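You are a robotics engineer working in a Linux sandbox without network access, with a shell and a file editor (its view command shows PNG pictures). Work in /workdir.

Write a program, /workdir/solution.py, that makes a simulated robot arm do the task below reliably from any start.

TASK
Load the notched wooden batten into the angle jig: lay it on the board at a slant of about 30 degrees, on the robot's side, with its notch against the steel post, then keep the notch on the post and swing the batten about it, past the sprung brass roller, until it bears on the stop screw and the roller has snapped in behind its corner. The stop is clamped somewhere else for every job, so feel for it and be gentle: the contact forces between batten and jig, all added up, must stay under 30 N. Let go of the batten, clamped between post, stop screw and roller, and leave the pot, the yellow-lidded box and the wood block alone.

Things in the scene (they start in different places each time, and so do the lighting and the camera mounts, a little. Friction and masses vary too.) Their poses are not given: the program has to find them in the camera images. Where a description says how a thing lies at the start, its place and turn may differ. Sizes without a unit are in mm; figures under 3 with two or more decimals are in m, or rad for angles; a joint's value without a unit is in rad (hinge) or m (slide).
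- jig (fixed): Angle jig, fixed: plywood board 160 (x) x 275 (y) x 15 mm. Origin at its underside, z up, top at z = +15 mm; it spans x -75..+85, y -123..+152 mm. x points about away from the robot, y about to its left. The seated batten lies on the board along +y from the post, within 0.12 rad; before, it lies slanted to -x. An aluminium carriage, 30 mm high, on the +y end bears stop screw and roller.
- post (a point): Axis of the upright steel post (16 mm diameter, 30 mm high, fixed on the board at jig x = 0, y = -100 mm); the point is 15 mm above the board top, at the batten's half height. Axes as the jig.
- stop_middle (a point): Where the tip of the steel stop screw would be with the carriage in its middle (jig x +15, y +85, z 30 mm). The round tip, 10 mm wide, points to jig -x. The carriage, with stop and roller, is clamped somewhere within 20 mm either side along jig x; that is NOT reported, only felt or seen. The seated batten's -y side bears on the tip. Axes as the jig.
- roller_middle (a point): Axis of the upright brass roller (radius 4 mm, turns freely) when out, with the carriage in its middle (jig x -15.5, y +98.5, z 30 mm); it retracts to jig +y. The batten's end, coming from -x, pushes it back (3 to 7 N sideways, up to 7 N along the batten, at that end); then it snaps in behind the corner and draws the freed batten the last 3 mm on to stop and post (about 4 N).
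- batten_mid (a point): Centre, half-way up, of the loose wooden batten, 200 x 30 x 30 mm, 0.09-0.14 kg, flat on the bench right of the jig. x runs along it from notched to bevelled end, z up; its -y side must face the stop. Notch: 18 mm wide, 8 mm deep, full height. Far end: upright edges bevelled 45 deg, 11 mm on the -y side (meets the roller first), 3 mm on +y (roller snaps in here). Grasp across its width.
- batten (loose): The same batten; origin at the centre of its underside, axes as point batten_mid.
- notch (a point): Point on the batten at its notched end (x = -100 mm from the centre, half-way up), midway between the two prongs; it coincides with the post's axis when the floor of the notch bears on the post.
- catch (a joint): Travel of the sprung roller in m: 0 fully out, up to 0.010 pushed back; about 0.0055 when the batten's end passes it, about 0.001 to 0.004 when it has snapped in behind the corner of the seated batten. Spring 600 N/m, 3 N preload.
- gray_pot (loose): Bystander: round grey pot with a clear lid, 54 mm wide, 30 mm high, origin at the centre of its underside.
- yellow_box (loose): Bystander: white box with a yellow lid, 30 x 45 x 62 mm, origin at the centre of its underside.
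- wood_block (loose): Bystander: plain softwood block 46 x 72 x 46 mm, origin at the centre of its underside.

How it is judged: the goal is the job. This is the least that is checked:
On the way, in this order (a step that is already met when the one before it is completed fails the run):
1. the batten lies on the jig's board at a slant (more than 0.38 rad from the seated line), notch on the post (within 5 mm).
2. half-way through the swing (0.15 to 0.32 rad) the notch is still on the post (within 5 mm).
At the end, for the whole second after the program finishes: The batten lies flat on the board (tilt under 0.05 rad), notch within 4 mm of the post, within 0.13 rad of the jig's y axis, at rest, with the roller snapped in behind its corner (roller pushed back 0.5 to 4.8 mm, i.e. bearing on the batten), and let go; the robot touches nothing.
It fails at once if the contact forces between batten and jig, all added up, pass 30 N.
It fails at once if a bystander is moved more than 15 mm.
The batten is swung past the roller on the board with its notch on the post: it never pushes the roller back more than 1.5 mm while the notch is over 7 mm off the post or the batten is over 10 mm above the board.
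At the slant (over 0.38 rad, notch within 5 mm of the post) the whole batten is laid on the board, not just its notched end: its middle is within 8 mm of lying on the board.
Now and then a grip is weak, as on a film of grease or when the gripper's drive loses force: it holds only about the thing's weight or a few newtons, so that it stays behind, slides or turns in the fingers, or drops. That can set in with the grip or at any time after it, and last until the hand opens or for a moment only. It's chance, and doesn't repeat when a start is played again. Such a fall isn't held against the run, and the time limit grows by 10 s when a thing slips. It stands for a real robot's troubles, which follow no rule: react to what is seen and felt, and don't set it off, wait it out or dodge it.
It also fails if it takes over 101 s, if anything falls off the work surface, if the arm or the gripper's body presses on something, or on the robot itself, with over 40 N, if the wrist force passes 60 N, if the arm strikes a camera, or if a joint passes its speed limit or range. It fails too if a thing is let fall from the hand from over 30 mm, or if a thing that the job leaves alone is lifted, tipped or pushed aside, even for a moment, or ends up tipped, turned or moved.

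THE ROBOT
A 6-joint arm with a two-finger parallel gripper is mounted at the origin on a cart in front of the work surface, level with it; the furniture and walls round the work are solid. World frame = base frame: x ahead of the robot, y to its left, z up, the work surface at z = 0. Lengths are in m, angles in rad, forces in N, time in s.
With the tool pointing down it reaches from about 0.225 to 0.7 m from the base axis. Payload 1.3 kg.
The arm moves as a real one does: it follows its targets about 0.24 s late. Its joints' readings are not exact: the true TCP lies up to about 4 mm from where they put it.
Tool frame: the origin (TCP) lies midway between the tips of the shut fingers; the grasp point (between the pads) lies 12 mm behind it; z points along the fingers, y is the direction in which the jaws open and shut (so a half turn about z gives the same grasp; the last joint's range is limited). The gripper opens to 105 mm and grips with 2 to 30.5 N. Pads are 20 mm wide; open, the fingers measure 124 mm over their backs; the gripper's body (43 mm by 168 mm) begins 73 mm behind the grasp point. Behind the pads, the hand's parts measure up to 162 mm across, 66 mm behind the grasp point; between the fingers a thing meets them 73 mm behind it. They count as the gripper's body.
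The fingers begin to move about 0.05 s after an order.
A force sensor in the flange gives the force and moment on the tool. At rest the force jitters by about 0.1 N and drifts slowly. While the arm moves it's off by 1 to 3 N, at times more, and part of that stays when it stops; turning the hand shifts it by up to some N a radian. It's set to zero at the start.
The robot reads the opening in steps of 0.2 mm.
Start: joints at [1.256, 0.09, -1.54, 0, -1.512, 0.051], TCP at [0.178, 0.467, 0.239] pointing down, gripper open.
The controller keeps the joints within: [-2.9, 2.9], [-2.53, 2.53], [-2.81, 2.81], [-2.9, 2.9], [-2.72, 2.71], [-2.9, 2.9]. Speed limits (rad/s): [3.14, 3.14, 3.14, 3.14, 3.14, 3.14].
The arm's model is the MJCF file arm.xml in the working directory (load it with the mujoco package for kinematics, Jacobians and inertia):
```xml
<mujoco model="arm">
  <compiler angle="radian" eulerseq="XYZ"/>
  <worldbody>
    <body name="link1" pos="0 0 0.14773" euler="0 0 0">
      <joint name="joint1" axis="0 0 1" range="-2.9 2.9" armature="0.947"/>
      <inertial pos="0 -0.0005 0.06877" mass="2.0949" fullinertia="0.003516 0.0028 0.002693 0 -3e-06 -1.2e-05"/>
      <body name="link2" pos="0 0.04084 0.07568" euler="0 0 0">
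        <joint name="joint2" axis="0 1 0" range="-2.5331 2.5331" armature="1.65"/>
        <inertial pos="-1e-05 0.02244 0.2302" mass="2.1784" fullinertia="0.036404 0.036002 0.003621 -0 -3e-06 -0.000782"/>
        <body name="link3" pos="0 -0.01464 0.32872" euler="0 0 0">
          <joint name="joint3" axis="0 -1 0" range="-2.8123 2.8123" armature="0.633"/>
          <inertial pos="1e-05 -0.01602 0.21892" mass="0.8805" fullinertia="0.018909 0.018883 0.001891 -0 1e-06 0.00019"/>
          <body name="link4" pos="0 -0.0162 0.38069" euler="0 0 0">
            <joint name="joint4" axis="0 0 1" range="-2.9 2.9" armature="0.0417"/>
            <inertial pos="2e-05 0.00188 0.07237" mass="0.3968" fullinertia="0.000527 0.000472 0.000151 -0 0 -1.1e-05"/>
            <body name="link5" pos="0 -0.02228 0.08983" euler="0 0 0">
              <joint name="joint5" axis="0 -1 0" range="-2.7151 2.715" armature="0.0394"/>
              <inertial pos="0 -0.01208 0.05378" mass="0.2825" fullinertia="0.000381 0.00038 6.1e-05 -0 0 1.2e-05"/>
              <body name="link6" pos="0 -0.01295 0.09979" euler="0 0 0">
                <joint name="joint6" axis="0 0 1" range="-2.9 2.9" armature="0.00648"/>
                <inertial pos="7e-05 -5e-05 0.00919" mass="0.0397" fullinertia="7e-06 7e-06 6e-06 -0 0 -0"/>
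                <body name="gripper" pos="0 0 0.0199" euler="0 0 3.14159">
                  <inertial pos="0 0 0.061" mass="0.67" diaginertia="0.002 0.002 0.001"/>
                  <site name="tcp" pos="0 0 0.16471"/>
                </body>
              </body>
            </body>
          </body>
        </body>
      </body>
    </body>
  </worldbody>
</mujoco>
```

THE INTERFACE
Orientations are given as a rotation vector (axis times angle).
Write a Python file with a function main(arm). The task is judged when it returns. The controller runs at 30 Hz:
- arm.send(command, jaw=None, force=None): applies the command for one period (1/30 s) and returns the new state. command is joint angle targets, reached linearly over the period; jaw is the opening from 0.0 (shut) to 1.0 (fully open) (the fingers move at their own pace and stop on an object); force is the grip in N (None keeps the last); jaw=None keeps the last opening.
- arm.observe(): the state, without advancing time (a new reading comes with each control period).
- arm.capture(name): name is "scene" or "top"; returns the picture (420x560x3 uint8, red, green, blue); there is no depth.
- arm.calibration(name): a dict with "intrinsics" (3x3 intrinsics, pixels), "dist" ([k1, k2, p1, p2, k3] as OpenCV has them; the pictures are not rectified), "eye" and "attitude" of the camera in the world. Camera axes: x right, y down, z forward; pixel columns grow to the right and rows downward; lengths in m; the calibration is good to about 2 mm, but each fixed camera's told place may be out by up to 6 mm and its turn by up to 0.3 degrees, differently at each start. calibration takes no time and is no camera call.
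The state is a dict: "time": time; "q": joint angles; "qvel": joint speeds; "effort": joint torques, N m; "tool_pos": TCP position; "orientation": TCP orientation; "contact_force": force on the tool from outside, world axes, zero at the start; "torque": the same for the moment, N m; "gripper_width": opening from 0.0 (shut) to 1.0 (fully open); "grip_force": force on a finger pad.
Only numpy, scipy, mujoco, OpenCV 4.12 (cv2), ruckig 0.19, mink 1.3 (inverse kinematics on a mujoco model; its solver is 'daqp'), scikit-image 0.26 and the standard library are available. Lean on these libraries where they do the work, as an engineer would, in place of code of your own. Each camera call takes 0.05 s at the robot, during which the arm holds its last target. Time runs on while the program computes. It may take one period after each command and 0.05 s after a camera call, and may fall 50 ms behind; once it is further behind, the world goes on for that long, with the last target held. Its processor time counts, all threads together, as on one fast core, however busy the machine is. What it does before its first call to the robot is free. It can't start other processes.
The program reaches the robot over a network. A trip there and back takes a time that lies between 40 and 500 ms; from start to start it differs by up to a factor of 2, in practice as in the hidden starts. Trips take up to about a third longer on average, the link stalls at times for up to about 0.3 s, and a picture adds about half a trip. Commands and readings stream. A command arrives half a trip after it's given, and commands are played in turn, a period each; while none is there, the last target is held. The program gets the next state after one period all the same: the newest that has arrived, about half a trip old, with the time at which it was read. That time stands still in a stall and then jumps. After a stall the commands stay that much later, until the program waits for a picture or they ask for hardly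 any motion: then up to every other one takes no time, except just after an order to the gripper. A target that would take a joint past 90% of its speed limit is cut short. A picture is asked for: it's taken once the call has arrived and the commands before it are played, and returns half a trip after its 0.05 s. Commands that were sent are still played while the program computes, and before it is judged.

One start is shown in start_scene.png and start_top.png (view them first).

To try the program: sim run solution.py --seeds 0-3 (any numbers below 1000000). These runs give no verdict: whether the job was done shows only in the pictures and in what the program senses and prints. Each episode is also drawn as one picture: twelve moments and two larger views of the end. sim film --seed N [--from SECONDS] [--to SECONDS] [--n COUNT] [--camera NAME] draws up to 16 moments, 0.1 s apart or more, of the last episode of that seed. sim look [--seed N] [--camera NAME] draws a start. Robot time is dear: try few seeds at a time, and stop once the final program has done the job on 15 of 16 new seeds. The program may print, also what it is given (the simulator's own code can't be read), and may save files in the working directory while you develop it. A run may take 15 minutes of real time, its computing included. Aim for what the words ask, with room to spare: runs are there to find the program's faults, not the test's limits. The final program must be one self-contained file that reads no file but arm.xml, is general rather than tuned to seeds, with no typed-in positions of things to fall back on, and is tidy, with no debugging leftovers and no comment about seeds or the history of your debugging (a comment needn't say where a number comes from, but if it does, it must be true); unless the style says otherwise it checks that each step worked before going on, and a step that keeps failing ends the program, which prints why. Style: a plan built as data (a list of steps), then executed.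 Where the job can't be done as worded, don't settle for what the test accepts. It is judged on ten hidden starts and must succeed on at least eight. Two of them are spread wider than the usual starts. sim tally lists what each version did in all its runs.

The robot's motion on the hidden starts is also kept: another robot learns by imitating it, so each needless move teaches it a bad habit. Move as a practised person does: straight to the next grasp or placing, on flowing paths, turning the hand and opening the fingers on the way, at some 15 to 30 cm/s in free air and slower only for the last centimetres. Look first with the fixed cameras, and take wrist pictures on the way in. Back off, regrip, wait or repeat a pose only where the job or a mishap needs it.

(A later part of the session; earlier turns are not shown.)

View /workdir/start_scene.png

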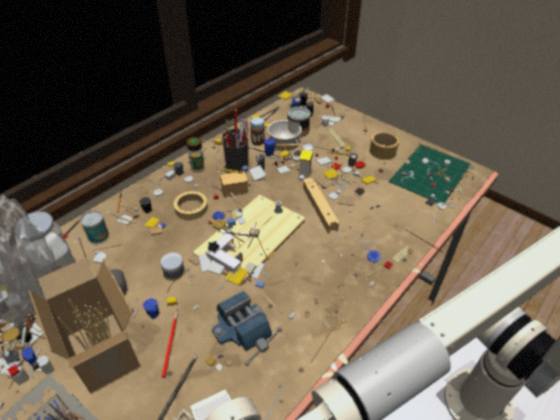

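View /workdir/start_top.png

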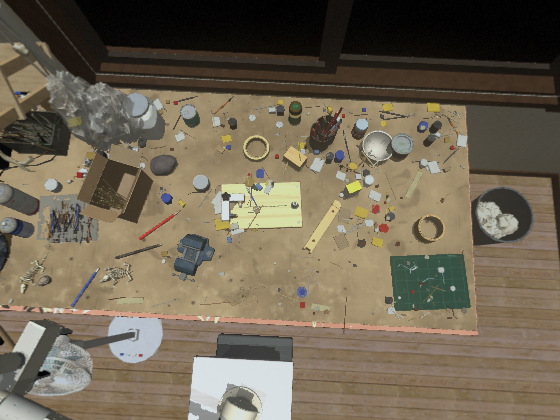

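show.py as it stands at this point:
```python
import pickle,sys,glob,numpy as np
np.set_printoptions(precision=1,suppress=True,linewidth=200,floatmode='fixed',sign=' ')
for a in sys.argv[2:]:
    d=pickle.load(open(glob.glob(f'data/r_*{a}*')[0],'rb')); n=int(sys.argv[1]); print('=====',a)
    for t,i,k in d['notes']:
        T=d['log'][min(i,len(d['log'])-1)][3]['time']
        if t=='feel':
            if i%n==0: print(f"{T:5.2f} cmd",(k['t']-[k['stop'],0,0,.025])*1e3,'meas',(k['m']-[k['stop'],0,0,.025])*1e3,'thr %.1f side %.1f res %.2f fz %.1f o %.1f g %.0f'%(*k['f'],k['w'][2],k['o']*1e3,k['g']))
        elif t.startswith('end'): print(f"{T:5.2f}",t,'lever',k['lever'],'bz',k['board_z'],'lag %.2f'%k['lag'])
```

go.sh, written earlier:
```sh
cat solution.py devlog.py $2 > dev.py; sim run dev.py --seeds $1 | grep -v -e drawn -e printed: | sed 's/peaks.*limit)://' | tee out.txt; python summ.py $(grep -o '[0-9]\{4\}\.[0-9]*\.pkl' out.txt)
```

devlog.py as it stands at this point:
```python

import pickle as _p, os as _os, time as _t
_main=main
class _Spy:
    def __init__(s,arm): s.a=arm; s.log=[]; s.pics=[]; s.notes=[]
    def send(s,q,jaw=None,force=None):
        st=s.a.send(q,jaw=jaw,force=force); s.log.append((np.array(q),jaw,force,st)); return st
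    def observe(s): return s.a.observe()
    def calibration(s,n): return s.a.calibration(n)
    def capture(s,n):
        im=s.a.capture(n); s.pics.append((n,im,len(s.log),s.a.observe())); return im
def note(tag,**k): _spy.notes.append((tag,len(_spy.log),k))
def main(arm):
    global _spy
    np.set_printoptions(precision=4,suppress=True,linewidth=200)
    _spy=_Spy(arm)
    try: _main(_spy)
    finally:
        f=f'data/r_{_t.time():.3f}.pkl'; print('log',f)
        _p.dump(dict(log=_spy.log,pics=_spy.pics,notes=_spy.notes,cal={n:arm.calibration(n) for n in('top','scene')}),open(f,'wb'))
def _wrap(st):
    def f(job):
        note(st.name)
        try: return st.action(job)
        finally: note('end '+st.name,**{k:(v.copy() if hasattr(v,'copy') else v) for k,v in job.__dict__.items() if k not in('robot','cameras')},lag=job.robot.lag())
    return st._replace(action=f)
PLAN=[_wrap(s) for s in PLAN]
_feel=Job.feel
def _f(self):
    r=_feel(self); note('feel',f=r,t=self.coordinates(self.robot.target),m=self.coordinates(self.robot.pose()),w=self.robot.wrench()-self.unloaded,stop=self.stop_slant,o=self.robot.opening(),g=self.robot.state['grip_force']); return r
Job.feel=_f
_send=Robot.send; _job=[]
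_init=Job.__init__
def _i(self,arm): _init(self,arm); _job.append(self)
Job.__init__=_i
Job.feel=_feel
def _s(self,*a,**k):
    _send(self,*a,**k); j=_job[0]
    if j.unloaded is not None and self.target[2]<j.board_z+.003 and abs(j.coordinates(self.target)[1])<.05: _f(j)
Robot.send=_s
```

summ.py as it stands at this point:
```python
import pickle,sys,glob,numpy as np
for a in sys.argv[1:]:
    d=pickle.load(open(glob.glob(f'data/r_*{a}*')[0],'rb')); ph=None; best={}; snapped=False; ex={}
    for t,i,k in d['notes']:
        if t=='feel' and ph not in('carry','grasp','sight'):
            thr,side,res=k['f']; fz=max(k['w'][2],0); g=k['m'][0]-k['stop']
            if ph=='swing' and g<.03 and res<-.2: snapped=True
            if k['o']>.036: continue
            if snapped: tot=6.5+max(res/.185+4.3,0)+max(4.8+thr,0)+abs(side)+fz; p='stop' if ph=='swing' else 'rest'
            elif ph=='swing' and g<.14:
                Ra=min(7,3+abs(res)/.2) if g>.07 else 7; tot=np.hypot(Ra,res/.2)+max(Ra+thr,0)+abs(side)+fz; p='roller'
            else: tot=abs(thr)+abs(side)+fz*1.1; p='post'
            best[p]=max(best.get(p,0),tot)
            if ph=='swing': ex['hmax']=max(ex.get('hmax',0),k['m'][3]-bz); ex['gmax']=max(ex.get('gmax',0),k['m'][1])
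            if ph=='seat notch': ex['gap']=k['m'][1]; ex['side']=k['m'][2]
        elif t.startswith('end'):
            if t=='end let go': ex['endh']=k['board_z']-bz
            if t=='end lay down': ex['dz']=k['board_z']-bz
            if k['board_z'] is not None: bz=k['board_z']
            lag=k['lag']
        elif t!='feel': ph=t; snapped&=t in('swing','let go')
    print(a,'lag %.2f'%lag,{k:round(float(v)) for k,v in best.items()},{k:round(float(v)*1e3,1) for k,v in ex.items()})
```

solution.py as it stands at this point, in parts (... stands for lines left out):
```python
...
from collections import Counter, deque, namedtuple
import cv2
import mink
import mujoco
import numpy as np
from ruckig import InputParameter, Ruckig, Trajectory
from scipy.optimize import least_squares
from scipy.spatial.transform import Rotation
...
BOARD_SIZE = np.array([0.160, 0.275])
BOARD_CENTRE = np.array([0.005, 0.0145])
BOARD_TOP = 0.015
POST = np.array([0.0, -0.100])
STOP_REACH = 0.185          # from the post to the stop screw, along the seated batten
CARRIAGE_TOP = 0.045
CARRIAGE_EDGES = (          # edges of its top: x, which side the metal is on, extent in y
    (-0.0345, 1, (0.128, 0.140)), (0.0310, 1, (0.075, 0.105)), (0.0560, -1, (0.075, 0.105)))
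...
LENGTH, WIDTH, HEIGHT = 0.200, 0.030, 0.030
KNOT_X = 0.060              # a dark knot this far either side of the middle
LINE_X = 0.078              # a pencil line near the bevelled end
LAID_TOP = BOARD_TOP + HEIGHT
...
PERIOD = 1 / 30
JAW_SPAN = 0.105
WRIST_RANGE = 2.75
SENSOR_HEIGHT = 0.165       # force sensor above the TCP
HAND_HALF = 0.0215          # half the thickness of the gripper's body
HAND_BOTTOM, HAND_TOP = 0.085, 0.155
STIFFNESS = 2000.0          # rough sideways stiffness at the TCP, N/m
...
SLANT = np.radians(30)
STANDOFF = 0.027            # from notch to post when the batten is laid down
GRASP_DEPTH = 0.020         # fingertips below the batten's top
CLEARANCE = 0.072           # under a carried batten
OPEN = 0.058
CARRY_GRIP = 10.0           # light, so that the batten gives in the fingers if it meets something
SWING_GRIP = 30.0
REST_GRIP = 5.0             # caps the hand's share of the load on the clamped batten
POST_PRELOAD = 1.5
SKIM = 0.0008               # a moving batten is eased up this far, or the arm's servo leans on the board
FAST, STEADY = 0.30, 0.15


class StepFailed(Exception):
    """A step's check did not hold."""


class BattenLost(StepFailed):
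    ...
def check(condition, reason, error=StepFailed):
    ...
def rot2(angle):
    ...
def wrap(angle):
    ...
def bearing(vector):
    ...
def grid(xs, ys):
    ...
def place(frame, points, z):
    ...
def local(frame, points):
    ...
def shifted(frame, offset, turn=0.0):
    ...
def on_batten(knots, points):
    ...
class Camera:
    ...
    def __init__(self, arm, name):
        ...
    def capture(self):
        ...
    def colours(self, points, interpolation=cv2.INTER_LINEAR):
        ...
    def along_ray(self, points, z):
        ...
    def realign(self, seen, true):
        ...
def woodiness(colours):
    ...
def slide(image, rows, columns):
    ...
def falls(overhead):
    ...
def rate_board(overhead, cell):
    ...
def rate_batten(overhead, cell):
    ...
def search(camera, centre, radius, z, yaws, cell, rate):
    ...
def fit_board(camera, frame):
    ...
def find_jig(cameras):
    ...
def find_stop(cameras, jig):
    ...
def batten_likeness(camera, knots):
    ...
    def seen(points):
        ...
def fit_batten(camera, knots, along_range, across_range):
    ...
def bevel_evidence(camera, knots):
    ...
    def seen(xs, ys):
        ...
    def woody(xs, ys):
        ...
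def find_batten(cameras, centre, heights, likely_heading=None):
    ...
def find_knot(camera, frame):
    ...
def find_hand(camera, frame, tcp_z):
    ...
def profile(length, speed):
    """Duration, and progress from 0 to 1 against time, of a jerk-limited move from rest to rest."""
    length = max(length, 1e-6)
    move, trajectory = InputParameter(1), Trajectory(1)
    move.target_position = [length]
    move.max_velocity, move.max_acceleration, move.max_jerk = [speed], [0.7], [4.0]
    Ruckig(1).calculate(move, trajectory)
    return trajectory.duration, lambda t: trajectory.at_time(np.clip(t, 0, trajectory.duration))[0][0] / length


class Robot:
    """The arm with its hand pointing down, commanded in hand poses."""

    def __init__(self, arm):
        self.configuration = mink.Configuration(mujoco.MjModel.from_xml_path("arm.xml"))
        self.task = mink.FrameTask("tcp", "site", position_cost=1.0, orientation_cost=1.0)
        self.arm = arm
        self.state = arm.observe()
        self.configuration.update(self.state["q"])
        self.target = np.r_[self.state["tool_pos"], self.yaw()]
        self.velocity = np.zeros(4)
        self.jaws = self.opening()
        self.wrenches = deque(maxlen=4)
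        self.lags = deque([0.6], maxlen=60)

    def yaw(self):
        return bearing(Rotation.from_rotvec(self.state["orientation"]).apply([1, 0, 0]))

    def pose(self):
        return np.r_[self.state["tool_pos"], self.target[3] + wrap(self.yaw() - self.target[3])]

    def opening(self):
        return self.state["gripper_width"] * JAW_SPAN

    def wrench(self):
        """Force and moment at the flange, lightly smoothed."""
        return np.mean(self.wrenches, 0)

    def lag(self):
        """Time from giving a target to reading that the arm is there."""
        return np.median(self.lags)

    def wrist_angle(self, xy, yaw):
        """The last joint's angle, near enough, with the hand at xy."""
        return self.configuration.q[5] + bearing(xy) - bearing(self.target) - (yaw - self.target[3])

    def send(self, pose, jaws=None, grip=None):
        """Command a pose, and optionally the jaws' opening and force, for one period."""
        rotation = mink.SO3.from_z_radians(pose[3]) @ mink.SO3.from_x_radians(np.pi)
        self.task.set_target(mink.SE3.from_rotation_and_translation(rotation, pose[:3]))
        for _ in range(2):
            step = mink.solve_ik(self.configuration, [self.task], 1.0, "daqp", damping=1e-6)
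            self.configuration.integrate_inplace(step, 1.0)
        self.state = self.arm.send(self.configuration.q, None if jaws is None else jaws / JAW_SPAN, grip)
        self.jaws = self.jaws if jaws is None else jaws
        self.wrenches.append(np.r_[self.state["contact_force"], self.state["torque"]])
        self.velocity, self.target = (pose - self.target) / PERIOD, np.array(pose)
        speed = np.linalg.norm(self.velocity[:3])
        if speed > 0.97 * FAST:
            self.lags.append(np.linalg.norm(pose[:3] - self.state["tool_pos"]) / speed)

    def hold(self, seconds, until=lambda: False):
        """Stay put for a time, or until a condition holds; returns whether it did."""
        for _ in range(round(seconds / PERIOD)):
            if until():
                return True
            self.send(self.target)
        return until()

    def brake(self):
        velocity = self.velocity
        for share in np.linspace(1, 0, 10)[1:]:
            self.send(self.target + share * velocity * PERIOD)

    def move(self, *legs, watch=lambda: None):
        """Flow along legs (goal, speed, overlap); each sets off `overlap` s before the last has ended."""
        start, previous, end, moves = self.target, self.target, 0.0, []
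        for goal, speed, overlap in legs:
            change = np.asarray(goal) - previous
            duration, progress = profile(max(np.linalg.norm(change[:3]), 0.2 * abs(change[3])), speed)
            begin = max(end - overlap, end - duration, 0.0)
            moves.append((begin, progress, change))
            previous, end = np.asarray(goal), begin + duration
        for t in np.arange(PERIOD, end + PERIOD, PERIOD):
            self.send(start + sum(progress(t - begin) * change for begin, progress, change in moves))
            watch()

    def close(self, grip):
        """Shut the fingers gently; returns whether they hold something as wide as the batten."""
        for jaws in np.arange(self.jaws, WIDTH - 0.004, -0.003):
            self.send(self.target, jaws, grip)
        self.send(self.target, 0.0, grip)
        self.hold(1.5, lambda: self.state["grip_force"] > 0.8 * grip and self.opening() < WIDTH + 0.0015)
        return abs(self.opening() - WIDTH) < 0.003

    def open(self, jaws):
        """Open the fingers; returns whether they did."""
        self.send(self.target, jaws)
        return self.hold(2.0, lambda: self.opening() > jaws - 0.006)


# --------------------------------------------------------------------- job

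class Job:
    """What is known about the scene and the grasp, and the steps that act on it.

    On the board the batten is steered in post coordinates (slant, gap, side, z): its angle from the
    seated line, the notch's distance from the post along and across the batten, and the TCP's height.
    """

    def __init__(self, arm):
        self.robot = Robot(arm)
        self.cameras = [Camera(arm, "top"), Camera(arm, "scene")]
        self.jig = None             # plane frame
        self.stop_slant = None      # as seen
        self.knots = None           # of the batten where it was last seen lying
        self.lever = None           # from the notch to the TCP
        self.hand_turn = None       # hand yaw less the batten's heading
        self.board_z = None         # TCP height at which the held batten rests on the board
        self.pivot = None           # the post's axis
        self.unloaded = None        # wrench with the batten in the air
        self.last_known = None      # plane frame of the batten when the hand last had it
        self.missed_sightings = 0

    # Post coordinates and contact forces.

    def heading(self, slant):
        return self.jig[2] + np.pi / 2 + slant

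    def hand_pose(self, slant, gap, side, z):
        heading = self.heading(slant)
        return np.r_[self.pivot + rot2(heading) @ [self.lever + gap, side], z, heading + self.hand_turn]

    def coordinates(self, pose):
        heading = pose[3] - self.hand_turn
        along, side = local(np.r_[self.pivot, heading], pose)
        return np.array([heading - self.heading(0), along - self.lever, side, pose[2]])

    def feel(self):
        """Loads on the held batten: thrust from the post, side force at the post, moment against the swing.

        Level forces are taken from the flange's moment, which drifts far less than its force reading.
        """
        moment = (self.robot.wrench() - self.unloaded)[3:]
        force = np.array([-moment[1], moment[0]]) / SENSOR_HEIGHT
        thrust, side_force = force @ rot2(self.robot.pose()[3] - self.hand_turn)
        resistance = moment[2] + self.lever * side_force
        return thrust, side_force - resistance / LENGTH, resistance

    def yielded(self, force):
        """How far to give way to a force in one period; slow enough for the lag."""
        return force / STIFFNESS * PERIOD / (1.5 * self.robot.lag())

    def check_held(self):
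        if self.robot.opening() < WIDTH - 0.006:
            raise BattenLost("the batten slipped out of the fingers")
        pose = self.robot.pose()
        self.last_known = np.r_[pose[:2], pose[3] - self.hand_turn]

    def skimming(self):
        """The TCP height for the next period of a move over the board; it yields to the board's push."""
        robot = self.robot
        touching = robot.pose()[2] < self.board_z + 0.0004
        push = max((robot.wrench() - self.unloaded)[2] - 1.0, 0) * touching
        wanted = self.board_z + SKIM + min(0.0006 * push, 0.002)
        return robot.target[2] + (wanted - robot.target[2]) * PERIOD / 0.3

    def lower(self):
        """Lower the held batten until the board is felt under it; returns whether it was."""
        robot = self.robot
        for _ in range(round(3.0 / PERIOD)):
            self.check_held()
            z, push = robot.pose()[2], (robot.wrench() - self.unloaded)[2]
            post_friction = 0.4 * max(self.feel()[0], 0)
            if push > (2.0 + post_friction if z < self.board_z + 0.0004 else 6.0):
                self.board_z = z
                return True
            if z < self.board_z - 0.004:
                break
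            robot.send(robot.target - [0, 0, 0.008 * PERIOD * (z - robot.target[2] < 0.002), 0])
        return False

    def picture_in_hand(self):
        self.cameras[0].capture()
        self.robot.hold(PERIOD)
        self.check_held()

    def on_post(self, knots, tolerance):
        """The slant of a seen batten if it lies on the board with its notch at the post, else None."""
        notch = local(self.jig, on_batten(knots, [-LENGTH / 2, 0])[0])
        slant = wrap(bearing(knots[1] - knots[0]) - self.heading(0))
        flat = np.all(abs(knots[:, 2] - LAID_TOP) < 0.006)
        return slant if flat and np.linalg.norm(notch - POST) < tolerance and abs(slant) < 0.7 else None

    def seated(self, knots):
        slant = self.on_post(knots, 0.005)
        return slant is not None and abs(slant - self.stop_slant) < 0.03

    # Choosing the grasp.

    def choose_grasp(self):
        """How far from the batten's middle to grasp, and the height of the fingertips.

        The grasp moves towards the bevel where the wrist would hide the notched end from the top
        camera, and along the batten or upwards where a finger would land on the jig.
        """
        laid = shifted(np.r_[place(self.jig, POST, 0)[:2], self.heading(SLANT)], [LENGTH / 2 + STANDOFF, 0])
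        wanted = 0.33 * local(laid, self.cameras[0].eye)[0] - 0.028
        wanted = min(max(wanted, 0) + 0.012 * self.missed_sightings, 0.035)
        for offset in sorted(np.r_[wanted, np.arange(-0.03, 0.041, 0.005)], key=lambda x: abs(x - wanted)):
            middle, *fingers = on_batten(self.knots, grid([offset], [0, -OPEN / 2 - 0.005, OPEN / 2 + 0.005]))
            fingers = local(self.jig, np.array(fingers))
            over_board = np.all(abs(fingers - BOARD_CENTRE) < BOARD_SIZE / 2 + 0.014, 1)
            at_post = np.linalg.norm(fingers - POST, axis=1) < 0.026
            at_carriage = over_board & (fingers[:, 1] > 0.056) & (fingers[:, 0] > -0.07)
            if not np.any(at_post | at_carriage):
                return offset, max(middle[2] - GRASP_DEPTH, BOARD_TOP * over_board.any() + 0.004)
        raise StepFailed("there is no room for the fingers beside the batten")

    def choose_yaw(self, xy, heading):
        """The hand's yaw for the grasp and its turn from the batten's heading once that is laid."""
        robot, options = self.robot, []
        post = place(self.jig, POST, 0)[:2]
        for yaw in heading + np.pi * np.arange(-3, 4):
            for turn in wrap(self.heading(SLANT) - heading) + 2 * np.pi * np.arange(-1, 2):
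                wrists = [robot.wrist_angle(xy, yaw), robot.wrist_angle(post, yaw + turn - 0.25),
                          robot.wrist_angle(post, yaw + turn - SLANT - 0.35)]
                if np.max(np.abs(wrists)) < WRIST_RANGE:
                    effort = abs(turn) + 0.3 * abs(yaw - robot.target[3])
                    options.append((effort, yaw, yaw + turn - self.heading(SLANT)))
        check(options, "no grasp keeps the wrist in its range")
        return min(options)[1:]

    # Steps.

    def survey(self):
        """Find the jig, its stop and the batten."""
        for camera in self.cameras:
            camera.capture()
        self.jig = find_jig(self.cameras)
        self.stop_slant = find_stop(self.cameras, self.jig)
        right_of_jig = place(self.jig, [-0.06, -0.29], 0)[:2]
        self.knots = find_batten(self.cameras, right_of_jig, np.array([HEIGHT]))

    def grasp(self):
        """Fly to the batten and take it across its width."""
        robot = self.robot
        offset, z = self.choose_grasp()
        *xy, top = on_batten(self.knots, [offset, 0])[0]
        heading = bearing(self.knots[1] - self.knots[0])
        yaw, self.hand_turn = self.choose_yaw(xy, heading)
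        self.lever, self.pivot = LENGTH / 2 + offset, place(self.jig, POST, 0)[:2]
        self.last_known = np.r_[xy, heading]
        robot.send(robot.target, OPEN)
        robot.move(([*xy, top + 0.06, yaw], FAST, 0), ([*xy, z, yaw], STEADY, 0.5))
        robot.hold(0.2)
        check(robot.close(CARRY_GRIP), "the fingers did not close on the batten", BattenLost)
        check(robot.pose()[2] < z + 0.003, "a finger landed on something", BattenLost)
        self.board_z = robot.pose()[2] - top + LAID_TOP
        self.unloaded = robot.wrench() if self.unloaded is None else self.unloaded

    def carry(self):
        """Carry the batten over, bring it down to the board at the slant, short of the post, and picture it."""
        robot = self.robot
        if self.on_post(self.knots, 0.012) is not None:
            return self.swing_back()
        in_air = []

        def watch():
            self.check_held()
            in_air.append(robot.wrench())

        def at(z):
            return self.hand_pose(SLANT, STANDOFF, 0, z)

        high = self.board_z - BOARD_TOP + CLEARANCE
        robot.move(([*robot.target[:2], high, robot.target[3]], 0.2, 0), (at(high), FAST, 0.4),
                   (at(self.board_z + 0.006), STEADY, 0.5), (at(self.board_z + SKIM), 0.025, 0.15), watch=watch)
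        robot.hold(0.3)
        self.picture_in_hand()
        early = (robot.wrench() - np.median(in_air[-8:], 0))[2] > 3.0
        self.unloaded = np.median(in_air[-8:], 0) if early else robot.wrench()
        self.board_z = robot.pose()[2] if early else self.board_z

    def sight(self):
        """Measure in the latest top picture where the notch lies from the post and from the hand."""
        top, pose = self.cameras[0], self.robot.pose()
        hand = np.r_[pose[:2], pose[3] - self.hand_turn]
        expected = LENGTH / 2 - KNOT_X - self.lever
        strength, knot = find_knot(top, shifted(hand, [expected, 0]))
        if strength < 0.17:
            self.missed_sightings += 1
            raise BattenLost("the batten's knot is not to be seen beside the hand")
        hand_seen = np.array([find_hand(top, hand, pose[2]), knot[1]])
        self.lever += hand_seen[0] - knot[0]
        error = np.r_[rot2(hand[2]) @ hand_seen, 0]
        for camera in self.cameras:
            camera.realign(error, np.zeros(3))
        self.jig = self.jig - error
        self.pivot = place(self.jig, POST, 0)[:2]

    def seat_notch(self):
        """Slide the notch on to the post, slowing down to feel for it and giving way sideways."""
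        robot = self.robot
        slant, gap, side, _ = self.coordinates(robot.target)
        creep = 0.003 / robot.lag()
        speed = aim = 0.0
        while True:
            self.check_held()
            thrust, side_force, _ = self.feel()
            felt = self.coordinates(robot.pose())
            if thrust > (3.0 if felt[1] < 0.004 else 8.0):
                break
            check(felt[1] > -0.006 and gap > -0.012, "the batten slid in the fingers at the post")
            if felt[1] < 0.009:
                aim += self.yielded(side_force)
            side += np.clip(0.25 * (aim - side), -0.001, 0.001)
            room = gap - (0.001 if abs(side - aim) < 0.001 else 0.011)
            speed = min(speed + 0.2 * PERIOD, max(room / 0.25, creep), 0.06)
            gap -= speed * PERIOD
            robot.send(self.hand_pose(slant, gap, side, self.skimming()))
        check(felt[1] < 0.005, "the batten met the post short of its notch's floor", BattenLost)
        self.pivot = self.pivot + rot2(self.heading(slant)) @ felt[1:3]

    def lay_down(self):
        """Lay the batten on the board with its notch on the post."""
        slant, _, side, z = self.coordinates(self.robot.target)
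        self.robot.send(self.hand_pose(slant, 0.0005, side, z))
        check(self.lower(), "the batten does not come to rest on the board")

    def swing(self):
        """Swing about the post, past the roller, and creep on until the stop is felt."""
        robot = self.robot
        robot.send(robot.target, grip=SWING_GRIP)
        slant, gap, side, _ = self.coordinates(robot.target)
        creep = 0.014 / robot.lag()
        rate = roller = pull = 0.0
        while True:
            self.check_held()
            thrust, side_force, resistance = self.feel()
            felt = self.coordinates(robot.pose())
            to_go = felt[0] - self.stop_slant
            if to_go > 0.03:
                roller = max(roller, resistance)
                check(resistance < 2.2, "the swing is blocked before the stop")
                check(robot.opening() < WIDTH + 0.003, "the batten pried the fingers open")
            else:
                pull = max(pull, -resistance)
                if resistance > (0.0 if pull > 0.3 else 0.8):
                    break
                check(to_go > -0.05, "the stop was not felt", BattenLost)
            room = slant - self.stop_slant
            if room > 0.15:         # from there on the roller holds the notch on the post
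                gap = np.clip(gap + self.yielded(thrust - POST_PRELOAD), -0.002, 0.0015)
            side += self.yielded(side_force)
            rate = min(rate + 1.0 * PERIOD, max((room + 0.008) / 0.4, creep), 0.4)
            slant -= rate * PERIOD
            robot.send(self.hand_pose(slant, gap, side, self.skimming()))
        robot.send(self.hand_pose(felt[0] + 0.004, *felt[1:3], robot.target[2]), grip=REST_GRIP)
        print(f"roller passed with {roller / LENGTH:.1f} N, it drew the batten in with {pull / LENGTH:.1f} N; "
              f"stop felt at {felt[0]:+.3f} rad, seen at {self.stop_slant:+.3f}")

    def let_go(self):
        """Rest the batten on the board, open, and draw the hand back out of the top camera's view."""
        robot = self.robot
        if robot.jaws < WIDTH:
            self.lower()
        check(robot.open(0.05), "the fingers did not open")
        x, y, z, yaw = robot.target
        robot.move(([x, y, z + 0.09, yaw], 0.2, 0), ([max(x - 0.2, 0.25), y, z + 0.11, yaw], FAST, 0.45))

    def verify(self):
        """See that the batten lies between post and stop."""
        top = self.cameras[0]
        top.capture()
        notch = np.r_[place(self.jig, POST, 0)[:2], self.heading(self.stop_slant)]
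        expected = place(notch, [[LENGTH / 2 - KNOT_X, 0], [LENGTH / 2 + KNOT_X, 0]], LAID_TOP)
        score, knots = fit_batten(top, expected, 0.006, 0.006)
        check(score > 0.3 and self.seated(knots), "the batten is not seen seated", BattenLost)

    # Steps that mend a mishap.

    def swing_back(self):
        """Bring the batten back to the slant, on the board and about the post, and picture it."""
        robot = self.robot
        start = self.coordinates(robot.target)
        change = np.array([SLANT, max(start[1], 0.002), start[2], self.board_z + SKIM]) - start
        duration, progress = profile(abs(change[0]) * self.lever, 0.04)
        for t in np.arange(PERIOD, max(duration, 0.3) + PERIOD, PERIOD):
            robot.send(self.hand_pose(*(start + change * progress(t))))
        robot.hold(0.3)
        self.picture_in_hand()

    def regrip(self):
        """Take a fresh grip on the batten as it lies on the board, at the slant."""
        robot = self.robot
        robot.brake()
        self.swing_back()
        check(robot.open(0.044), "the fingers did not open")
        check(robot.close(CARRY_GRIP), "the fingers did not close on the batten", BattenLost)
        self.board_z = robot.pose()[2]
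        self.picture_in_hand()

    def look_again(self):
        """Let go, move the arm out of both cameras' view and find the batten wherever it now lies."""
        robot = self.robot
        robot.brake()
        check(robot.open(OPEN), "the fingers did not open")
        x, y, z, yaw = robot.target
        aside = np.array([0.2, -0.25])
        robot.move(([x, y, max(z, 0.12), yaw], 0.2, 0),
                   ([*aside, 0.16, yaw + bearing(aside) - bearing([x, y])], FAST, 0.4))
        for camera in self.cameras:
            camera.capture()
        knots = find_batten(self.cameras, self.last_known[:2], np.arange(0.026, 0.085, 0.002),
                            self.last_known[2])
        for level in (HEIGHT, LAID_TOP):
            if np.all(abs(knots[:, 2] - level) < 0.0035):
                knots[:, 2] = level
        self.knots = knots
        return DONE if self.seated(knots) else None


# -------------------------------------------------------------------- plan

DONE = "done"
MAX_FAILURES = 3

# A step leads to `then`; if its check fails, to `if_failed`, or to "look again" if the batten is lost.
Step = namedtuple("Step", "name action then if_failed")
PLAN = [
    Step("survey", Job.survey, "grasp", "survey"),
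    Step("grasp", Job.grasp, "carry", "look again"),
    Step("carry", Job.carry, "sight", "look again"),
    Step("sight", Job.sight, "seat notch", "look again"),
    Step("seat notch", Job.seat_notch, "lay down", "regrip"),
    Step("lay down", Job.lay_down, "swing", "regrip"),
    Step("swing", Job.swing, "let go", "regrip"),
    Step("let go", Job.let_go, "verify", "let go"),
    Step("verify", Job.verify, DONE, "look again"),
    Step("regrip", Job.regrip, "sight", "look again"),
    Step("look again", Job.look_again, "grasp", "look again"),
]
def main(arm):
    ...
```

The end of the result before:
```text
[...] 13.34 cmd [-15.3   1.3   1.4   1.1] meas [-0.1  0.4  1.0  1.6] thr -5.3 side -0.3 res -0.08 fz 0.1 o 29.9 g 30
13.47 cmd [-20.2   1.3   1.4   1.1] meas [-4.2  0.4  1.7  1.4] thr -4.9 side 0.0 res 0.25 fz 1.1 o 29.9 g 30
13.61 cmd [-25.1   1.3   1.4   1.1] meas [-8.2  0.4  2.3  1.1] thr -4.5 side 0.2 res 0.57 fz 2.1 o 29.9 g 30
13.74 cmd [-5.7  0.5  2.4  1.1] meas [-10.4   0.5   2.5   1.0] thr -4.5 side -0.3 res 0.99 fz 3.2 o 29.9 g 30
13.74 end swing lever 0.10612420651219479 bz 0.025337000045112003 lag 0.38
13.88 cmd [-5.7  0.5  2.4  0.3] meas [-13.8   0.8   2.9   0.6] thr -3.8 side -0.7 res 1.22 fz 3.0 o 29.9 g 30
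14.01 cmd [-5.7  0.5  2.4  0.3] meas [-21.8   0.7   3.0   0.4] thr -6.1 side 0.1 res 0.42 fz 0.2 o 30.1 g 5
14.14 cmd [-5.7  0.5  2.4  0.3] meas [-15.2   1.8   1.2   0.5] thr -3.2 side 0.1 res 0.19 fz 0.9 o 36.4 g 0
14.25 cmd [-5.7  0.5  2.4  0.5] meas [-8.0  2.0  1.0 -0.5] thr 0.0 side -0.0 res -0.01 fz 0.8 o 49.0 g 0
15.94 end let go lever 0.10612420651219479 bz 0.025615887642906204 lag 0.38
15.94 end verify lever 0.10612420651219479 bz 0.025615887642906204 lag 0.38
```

```bash
cd /workdir; python - <<'E'
exec(open('ed.py').read())
between("SKIM = 0.0008","FAST, STEADY","""SLIDE_EASE = 0.0002         # a moving batten is eased up this far, or the arm's servo leans on the board
SWING_EASE = 0.0007
""")
between("    def skimming(self)","    def picture_in_hand",'''    def board_push(self):
        return (self.robot.wrench() - self.unloaded)[2]

    def skimming(self, ease):
        """The TCP height for the next period of a move over the board; it yields to the board's push."""
        robot = self.robot
        touching = robot.pose()[2] < self.board_z + 0.0003
        wanted = self.board_z + ease + touching * np.clip(0.0006 * (self.board_push() - 1.0), 0, 0.002)
        return robot.target[2] + (wanted - robot.target[2]) * PERIOD / 0.3

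''')
between("    def carry(self)","    def sight(self",'''    def lay(self):
        """Carry the batten over, lay it on the board at the slant, short of the post, and picture it."""
        robot = self.robot
        if self.on_post(self.knots, 0.012) is not None:
            return self.swing_back()
        in_air = deque(maxlen=8)

        def watch():
            self.check_held()
            in_air.append(robot.wrench())

        def at(z):
            return self.hand_pose(SLANT, STANDOFF, 0, z)

        high = self.board_z - BOARD_TOP + CLEARANCE
        robot.move(([*robot.target[:2], high, robot.target[3]], 0.2, 0), (at(high), FAST, 0.4),
                   (at(self.board_z + 0.005), STEADY, 0.5), (at(self.board_z - 0.0008), 0.025, 0.15),
                   watch=watch)
        self.unloaded = np.median(in_air, 0)
        robot.hold(0.3)
        self.picture_in_hand()
        for _ in range(round(3.0 / PERIOD)):
            self.check_held()
            z = robot.pose()[2]
            if self.board_push() > 2.0:
                self.board_z = z
                return None
            if z < self.board_z - 0.005:
                break
            robot.send(at(max(robot.target[2] - 0.003 * PERIOD, min(robot.target[2], z - 0.0015))))
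        raise StepFailed("the batten does not come to rest on the board")

''')
rep("creep = 0.003 / robot.lag()","creep = 0.0022 / robot.lag()")
rep("if thrust > (3.0 if felt[1] < 0.004 else 8.0):","if thrust - 0.5 * max(self.board_push(), 0) > (1.5 if felt[1] < 0.004 else 6.0):")
rep("room = gap - (0.001 if","room = gap - (0.0 if")
rep('''            robot.send(self.hand_pose(slant, gap, side, self.skimming()))
        check(felt''','''            robot.send(self.hand_pose(slant, gap, side, self.skimming(SLIDE_EASE)))
        check(felt''')
between("\n    def lay_down","\n    def swing(","""        robot.send(self.hand_pose(slant, 0.0005, 0, self.board_z - 0.0005))
""")
rep("self.skimming()","self.skimming(SWING_EASE)")
rep("if resistance > (0.0 if pull > 0.3 else 0.8):","if resistance > max(0.4 - pull, -0.2):")
rep("rate = roller = pull = 0.0","rate, roller, pull = 0.0, 0.0, -0.3")
rep("robot.send(self.hand_pose(felt[0] + 0.004, *felt[1:3], robot.target[2]), grip=REST_GRIP)","""robot.send(self.hand_pose(felt[0] + 0.004, *felt[1:3], self.board_z - 0.0008), grip=REST_GRIP)
        robot.hold(1.0, lambda: robot.pose()[2] < self.board_z + 0.0005)""")
rep('''        """Rest the batten on the board, open, and draw the hand back out of the top camera's view."""
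        robot = self.robot
        if robot.jaws < WIDTH:
            self.lower()
''','''        """Open the fingers and draw the hand up and back, out of the top camera's view of the jig."""
        robot = self.robot
''')
rep("self.board_z + SKIM]","self.board_z + SWING_EASE]")
rep('''        robot.hold(0.2)
''','''        robot.hold(0.2)
        self.unloaded = robot.wrench()
''')
rep("        self.unloaded = robot.wrench() if self.unloaded is None else self.unloaded\n","")
rep('''Job.grasp, "carry",''','''Job.grasp, "lay",''')
rep('''Step("carry", Job.carry, "sight", "look again"),''','''Step("lay", Job.lay, "sight", "regrip"),''')
rep('''Job.seat_notch, "lay down", "regrip"),
    Step("lay down", Job.lay_down, "swing", "regrip"),
''','''Job.seat_notch, "swing", "regrip"),
''')
save()
E
sed -i "s/if j.unloaded is not None and/if j.board_z is not None and/" devlog.py
sed -i "s/'carry','grasp'/'grasp'/; s/'end lay down'/'end lay'/; s/res<-.2/res<-.02/; s/if t=='end let go': .*/pass/; s/            if ph=='seat notch':/            if ph=='let go' and k['o']<.031: ex['endh']=k['m'][3]-bz\n            if ph=='swing' and k['m'][0]>.45: ex['minh']=min(ex.get('minh',1),k['m'][3]-bz)\n            if ph=='seat notch':/" summ.py
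bash go.sh 18-25;  python show.py 4 $(grep -o '[0-9]\{4\}\.[0-9]*\.pkl' out.txt | sed -n '5p')
```

```text
seed 18: ran (19.4 s, 0.24 s of it while the program computed)
   {'wrist_N': 8.29, 'joint_speed': 0.37}
    roller passed with 5.4 N, it drew the batten in with 3.9 N; stop felt at -0.107 rad, seen at -0.105
    the batten is seated
    log data/r_1799218586.508.pkl
seed 19: ran (18.57 s, 0.24 s of it while the program computed)
   {'wrist_N': 7.57, 'joint_speed': 0.28}
    roller passed with 3.8 N, it drew the batten in with 2.3 N; stop felt at +0.030 rad, seen at +0.035
    the batten is seated
    log data/r_1799218586.398.pkl
seed 20: ran (16.42 s, 0.23 s of it while the program computed)
   {'wrist_N': 11.51, 'joint_speed': 0.62}
    roller passed with 4.3 N, it drew the batten in with 2.7 N; stop felt at +0.009 rad, seen at +0.011
    the batten is seated
    log data/r_1799218585.174.pkl
seed 21: ran (19.24 s, 0.25 s of it while the program computed)
   {'wrist_N': 8.89, 'joint_speed': 0.59}
    roller passed with 4.8 N, it drew the batten in with 3.0 N; stop felt at -0.030 rad, seen at -0.038
    the batten is seated
    log data/r_1799218585.937.pkl
seed 22: ran (18.52 s, 0.24 s of it while the program computed)
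   {'wrist_N': 9.91, 'joint_speed': 0.41}
    roller passed with 4.7 N, it drew the batten in with 2.9 N; stop felt at +0.002 rad, seen at +0.003
    the batten is seated
    log data/r_1799218597.792.pkl
seed 23: ran (18.57 s, 0.24 s of it while the program computed)
   {'wrist_N': 9.52, 'joint_speed': 0.36}
    roller passed with 1.4 N, it drew the batten in with 2.9 N; stop felt at -0.040 rad, seen at -0.041
    the batten is seated
    log data/r_1799218598.200.pkl
seed 24: ran (17.48 s, 0.23 s of it while the program computed)
   {'wrist_N': 8.46, 'joint_speed': 0.63}
    roller passed with 4.9 N, it drew the batten in with 4.0 N; stop felt at -0.038 rad, seen at -0.024
    the batten is seated
    log data/r_1799218599.440.pkl
seed 25: ran (23.82 s, 0.45 s of it while the program computed)
   {'wrist_N': 9.93, 'joint_speed': 0.48}
    lay: the batten slipped out of the fingers
    roller passed with 2.0 N, it drew the batten in with 0.3 N; stop felt at +0.106 rad, seen at +0.103
    the batten is seated
    log data/r_1799218604.531.pkl
8 run
8586.508.pkl lag 0.53 {'post': 13, 'roller': 21, 'stop': 15, 'rest': 16} {'dz': -0.3, 'gap': -0.0, 'side': -0.0, 'hmax': 1.8, 'gmax': 0.7, 'minh': 0.0, 'endh': 0.7}
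8586.398.pkl lag 0.52 {'post': 11, 'roller': 16, 'stop': 15, 'rest': 14} {'dz': -0.4, 'gap': -0.0, 'side': -0.0, 'hmax': 1.4, 'gmax': 0.3, 'minh': 0.1, 'endh': 0.5}
8585.174.pkl lag 0.41 {'post': 17, 'roller': 20, 'stop': 17, 'rest': 18} {'dz': -0.2, 'gap': -0.0, 'side': -0.0, 'hmax': 1.7, 'gmax': 1.2, 'minh': 0.1, 'endh': -0.4}
8585.937.pkl lag 0.40 {'post': 14, 'roller': 20, 'stop': 16, 'rest': 16} {'dz': -0.4, 'gap': -0.0, 'side': -0.0, 'hmax': 1.7, 'gmax': 0.3, 'minh': 0.0, 'endh': 0.6}
8597.792.pkl lag 0.38 {'post': 14, 'roller': 21, 'stop': 19, 'rest': 20} {'dz': -0.1, 'gap': -0.0, 'side': -0.0, 'hmax': 1.4, 'gmax': 0.9, 'minh': 0.1, 'endh': 0.4}
8598.200.pkl lag 0.33 {'post': 14, 'roller': 16, 'stop': 17, 'rest': 12} {'dz': -0.3, 'gap': -0.0, 'side': -0.0, 'hmax': 2.1, 'gmax': 0.6, 'minh': 0.1, 'endh': 0.6}
8599.440.pkl lag 0.35 {'post': 13, 'roller': 20, 'stop': 16, 'rest': 17} {'dz': -0.1, 'gap': -0.0, 'side': -0.0, 'hmax': 1.5, 'gmax': 0.4, 'minh': 0.1, 'endh': 0.2}
8604.531.pkl lag 0.38 {'post': 16, 'roller': 15, 'stop': 17, 'rest': 17} {'dz': -0.2, 'gap': -0.0, 'side': -0.1, 'hmax': 2.0, 'gmax': 0.4, 'minh': 0.1, 'endh': 0.3}
===== 8597.792.pkl
 0.68 end survey lever None bz None lag 0.60
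 5.53 end grasp lever 0.11206587539665273 bz 0.02508532370030706 lag 0.38
 8.56 cmd [ 520.9   27.0    0.0    2.2] meas [ 424.0   17.2   15.1   53.9] thr -0.3 side 0.3 res -0.02 fz -1.0 o 29.9 g 10
 8.68 cmd [520.9  27.0   0.0  -0.6] meas [ 483.6   21.3    4.3   40.1] thr -0.3 side 0.4 res -0.03 fz -0.4 o 29.9 g 10
 8.82 cmd [520.9  27.0   0.0  -0.7] meas [ 507.6   24.0    1.1   22.4] thr -0.0 side 0.0 res -0.00 fz 0.2 o 29.9 g 10
 8.94 cmd [520.9  27.0   0.0  -0.7] meas [ 515.9   25.8    0.7   11.1] thr 0.0 side 0.0 res 0.00 fz -0.2 o 29.9 g 10
 9.39 cmd [520.9  27.0   0.0  -0.7] meas [520.7  26.8  -0.2   0.1] thr -0.1 side 0.1 res -0.01 fz -0.5 o 29.9 g 10
 9.53 cmd [520.9  27.0   0.0  -1.1] meas [520.7  26.7  -0.3   0.0] thr -0.5 side 0.2 res -0.01 fz 0.8 o 29.9 g 10
 9.66 cmd [520.9  27.0   0.0  -1.5] meas [520.8  26.7  -0.4   0.0] thr -0.5 side 0.4 res 0.01 fz 1.5 o 29.9 g 10
 9.76 end lay lever 0.11206587539665273 bz 0.02500402331144109 lag 0.38
 9.76 end sight lever 0.10292385501217863 bz 0.02500402331144109 lag 0.38
 9.78 cmd [520.9  41.8   1.9  -1.2] meas [ 521.0   41.6    2.0    0.0] thr -0.1 side 0.5 res 0.04 fz 2.7 o 29.9 g 10
 9.92 cmd [520.9  38.7   0.6  -0.1] meas [521.0  41.5   1.9  -0.0] thr 0.3 side 0.7 res 0.07 fz 4.4 o 29.9 g 10
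10.06 cmd [ 520.9   32.0    0.2    0.7] meas [521.1  41.5   1.8  -0.0] thr 0.7 side 0.9 res 0.11 fz 6.3 o 29.9 g 10
10.19 cmd [ 520.9   24.0    0.1    1.3] meas [522.1  41.0   1.1  -0.0] thr 1.6 side 1.2 res 0.16 fz 10.2 o 29.9 g 10
10.30 cmd [ 520.9   16.0    0.0    1.6] meas [525.2  39.1  -0.8  -0.0] thr 1.4 side 0.6 res 0.06 fz 7.8 o 29.9 g 10
10.46 cmd [ 520.9    9.1    0.0    1.8] meas [526.4  32.7  -1.5   0.0] thr 1.0 side -0.1 res -0.02 fz 5.7 o 29.9 g 10
10.59 cmd [ 520.9    5.1    0.0    2.0] meas [525.7  25.1  -1.1   0.0] thr 0.6 side -0.2 res -0.05 fz 4.3 o 29.9 g 10
10.72 cmd [ 520.9    2.9    0.0    1.9] meas [523.2  16.6  -0.1   0.1] thr 0.1 side -0.1 res -0.04 fz 2.8 o 29.9 g 10
10.85 cmd [ 520.9    1.6    0.0    1.6] meas [ 521.4   10.1    0.7    0.1] thr -0.4 side -0.1 res -0.02 fz 1.7 o 29.9 g 10
10.99 cmd [520.9   0.8  -0.0   1.1] meas [ 520.7    6.2    1.0    0.3] thr -0.3 side 0.0 res -0.01 fz 0.2 o 29.9 g 10
11.12 cmd [ 520.9    0.1    0.0    0.8] meas [ 520.7    3.8    0.9    0.4] thr -0.1 side 0.1 res -0.02 fz -0.7 o 29.9 g 10
11.25 cmd [520.9  -0.7   0.0   0.6] meas [ 520.8    2.0    0.5    0.8] thr -0.0 side 0.1 res -0.02 fz -0.5 o 29.9 g 10
11.39 cmd [520.9  -1.5   0.0   0.4] meas [ 521.0    1.0    0.2    0.8] thr -0.1 side 0.1 res -0.02 fz -0.3 o 29.9 g 10
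11.53 cmd [520.9  -2.2   0.0   0.3] meas [ 521.0    0.1    0.1    0.6] thr 0.2 side 0.1 res -0.03 fz -0.6 o 29.9 g 10
11.65 cmd [520.9   0.5  -0.0  -0.5] meas [521.5  -0.0  -0.0   0.2] thr 1.9 side 0.2 res -0.02 fz -0.1 o 29.9 g 10
11.65 end seat notch lever 0.10292385501217863 bz 0.02500402331144109 lag 0.38
11.79 cmd [514.2   0.6   0.0  -0.1] meas [521.4  -0.0  -0.1   0.1] thr 4.4 side 0.7 res 0.01 fz 1.7 o 29.9 g 10
11.93 cmd [ 489.8    1.1    0.1    0.5] meas [521.5  -0.0  -0.1   0.1] thr 6.4 side 1.2 res 0.04 fz 3.2 o 29.9 g 30
12.05 cmd [ 447.6    1.5    0.3    1.1] meas [519.0  -0.0   0.0   0.1] thr 6.2 side 0.7 res 0.03 fz 2.8 o 29.9 g 30
12.17 cmd [ 394.2    1.5    0.3    1.1] meas [ 504.4    0.0    0.6    0.1] thr 3.8 side -1.0 res 0.00 fz 0.6 o 29.9 g 30
12.32 cmd [ 340.9    1.5    0.1    1.0] meas [ 474.4    0.1    0.6    0.8] thr 1.6 side -2.0 res 0.01 fz -1.2 o 29.9 g 30
12.45 cmd [287.6   1.5  -0.1   0.9] meas [ 431.7    0.1    0.5    1.2] thr 1.3 side -1.6 res 0.01 fz -1.0 o 29.9 g 30
12.59 cmd [234.2   1.5  -0.3   0.8] meas [ 385.0    0.2    0.4    1.4] thr 1.4 side -1.3 res 0.01 fz -0.1 o 29.9 g 30
12.72 cmd [180.9   1.5  -0.4   0.8] meas [ 329.4    0.3    0.2    1.3] thr 1.6 side -0.9 res 0.01 fz -0.6 o 29.9 g 30
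12.84 cmd [128.5   1.5  -0.5   0.7] meas [ 276.2    0.3    0.1    1.1] thr 1.9 side -0.5 res 0.01 fz -0.2 o 29.9 g 30
12.98 cmd [88.4  1.5 -0.5  0.7] meas [ 222.8    0.4    0.0    1.0] thr 2.2 side -0.3 res 0.01 fz -0.5 o 29.9 g 30
13.12 cmd [60.0  1.5 -0.6  0.7] meas [170.0   0.5  -0.0   0.8] thr 2.3 side -0.1 res 0.01 fz -0.5 o 29.9 g 30
13.26 cmd [40.0  1.5 -0.6  0.7] meas [ 124.7    0.6    0.0    0.7] thr 2.5 side 0.1 res 0.17 fz -0.3 o 29.9 g 30
13.38 cmd [25.9  1.5 -0.6  0.7] meas [ 90.8   0.6   0.2   0.5] thr 2.3 side -1.5 res 0.85 fz 1.2 o 29.9 g 30
13.53 cmd [16.0  1.5 -0.7  0.7] meas [59.3  0.7 -0.1  0.5] thr 2.1 side 0.2 res 0.17 fz -0.3 o 29.9 g 30
13.66 cmd [ 8.9  1.5 -0.7  0.7] meas [41.5  0.7 -0.2  0.5] thr 1.5 side 0.6 res 0.17 fz -0.6 o 29.9 g 30
13.78 cmd [ 3.8  1.5 -0.6  0.7] meas [25.1  0.8 -0.2  0.5] thr 0.7 side 0.8 res 0.18 fz -0.3 o 29.9 g 30
13.93 cmd [-1.1  1.5 -0.5  0.7] meas [14.3  0.8 -0.3  0.5] thr 0.2 side 1.0 res 0.15 fz -0.4 o 29.9 g 30
14.05 cmd [-6.0  1.5 -0.4  0.7] meas [ 6.0  0.8 -0.9  0.8] thr -0.5 side 0.9 res -0.28 fz -1.7 o 29.9 g 30
14.19 cmd [-10.9   1.5  -0.3   0.7] meas [ 2.7  0.8 -1.6  1.4] thr -1.3 side 0.3 res -0.52 fz -2.2 o 29.9 g 30
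14.32 cmd [-15.7   1.5  -0.3   0.7] meas [-0.9  0.9 -1.1  1.4] thr -1.9 side -0.6 res -0.14 fz -1.3 o 29.9 g 30
14.45 cmd [ 3.1  0.9 -1.1 -0.8] meas [-4.3  0.9 -0.5  1.2] thr -2.2 side -0.4 res 0.15 fz -0.2 o 29.9 g 30
14.59 cmd [ 3.1  0.9 -1.1 -0.8] meas [-9.3  0.9  0.1  0.9] thr -2.1 side 0.2 res 0.41 fz 1.5 o 30.1 g 5
14.72 cmd [ 3.1  0.9 -1.1 -0.8] meas [-4.3  0.9 -0.6  0.7] thr -1.7 side 1.0 res 0.30 fz 1.5 o 29.9 g 5
14.82 end swing lever 0.10292385501217863 bz 0.02500402331144109 lag 0.38
14.86 cmd [ 3.1  0.9 -1.1 -0.8] meas [ 0.4  0.9 -1.5  0.5] thr -0.8 side 1.5 res 0.27 fz 1.4 o 29.9 g 5
14.98 cmd [ 3.1  0.9 -1.1 -0.8] meas [ 2.4  0.9 -1.9  0.4] thr -0.9 side 1.8 res 0.34 fz 1.7 o 29.9 g 5
15.12 cmd [ 3.1  0.9 -1.1 -0.8] meas [ 3.2  1.3 -2.9  0.3] thr -0.5 side 0.7 res 0.15 fz 0.7 o 40.8 g 0
15.25 cmd [ 3.1  0.9 -1.1 -0.1] meas [ 3.5  1.4 -2.7  0.1] thr -0.0 side 0.1 res 0.00 fz 0.6 o 49.5 g 0
16.88 end let go lever 0.10292385501217863 bz 0.02500402331144109 lag 0.38
16.88 end verify lever 0.10292385501217863 bz 0.02500402331144109 lag 0.38
```

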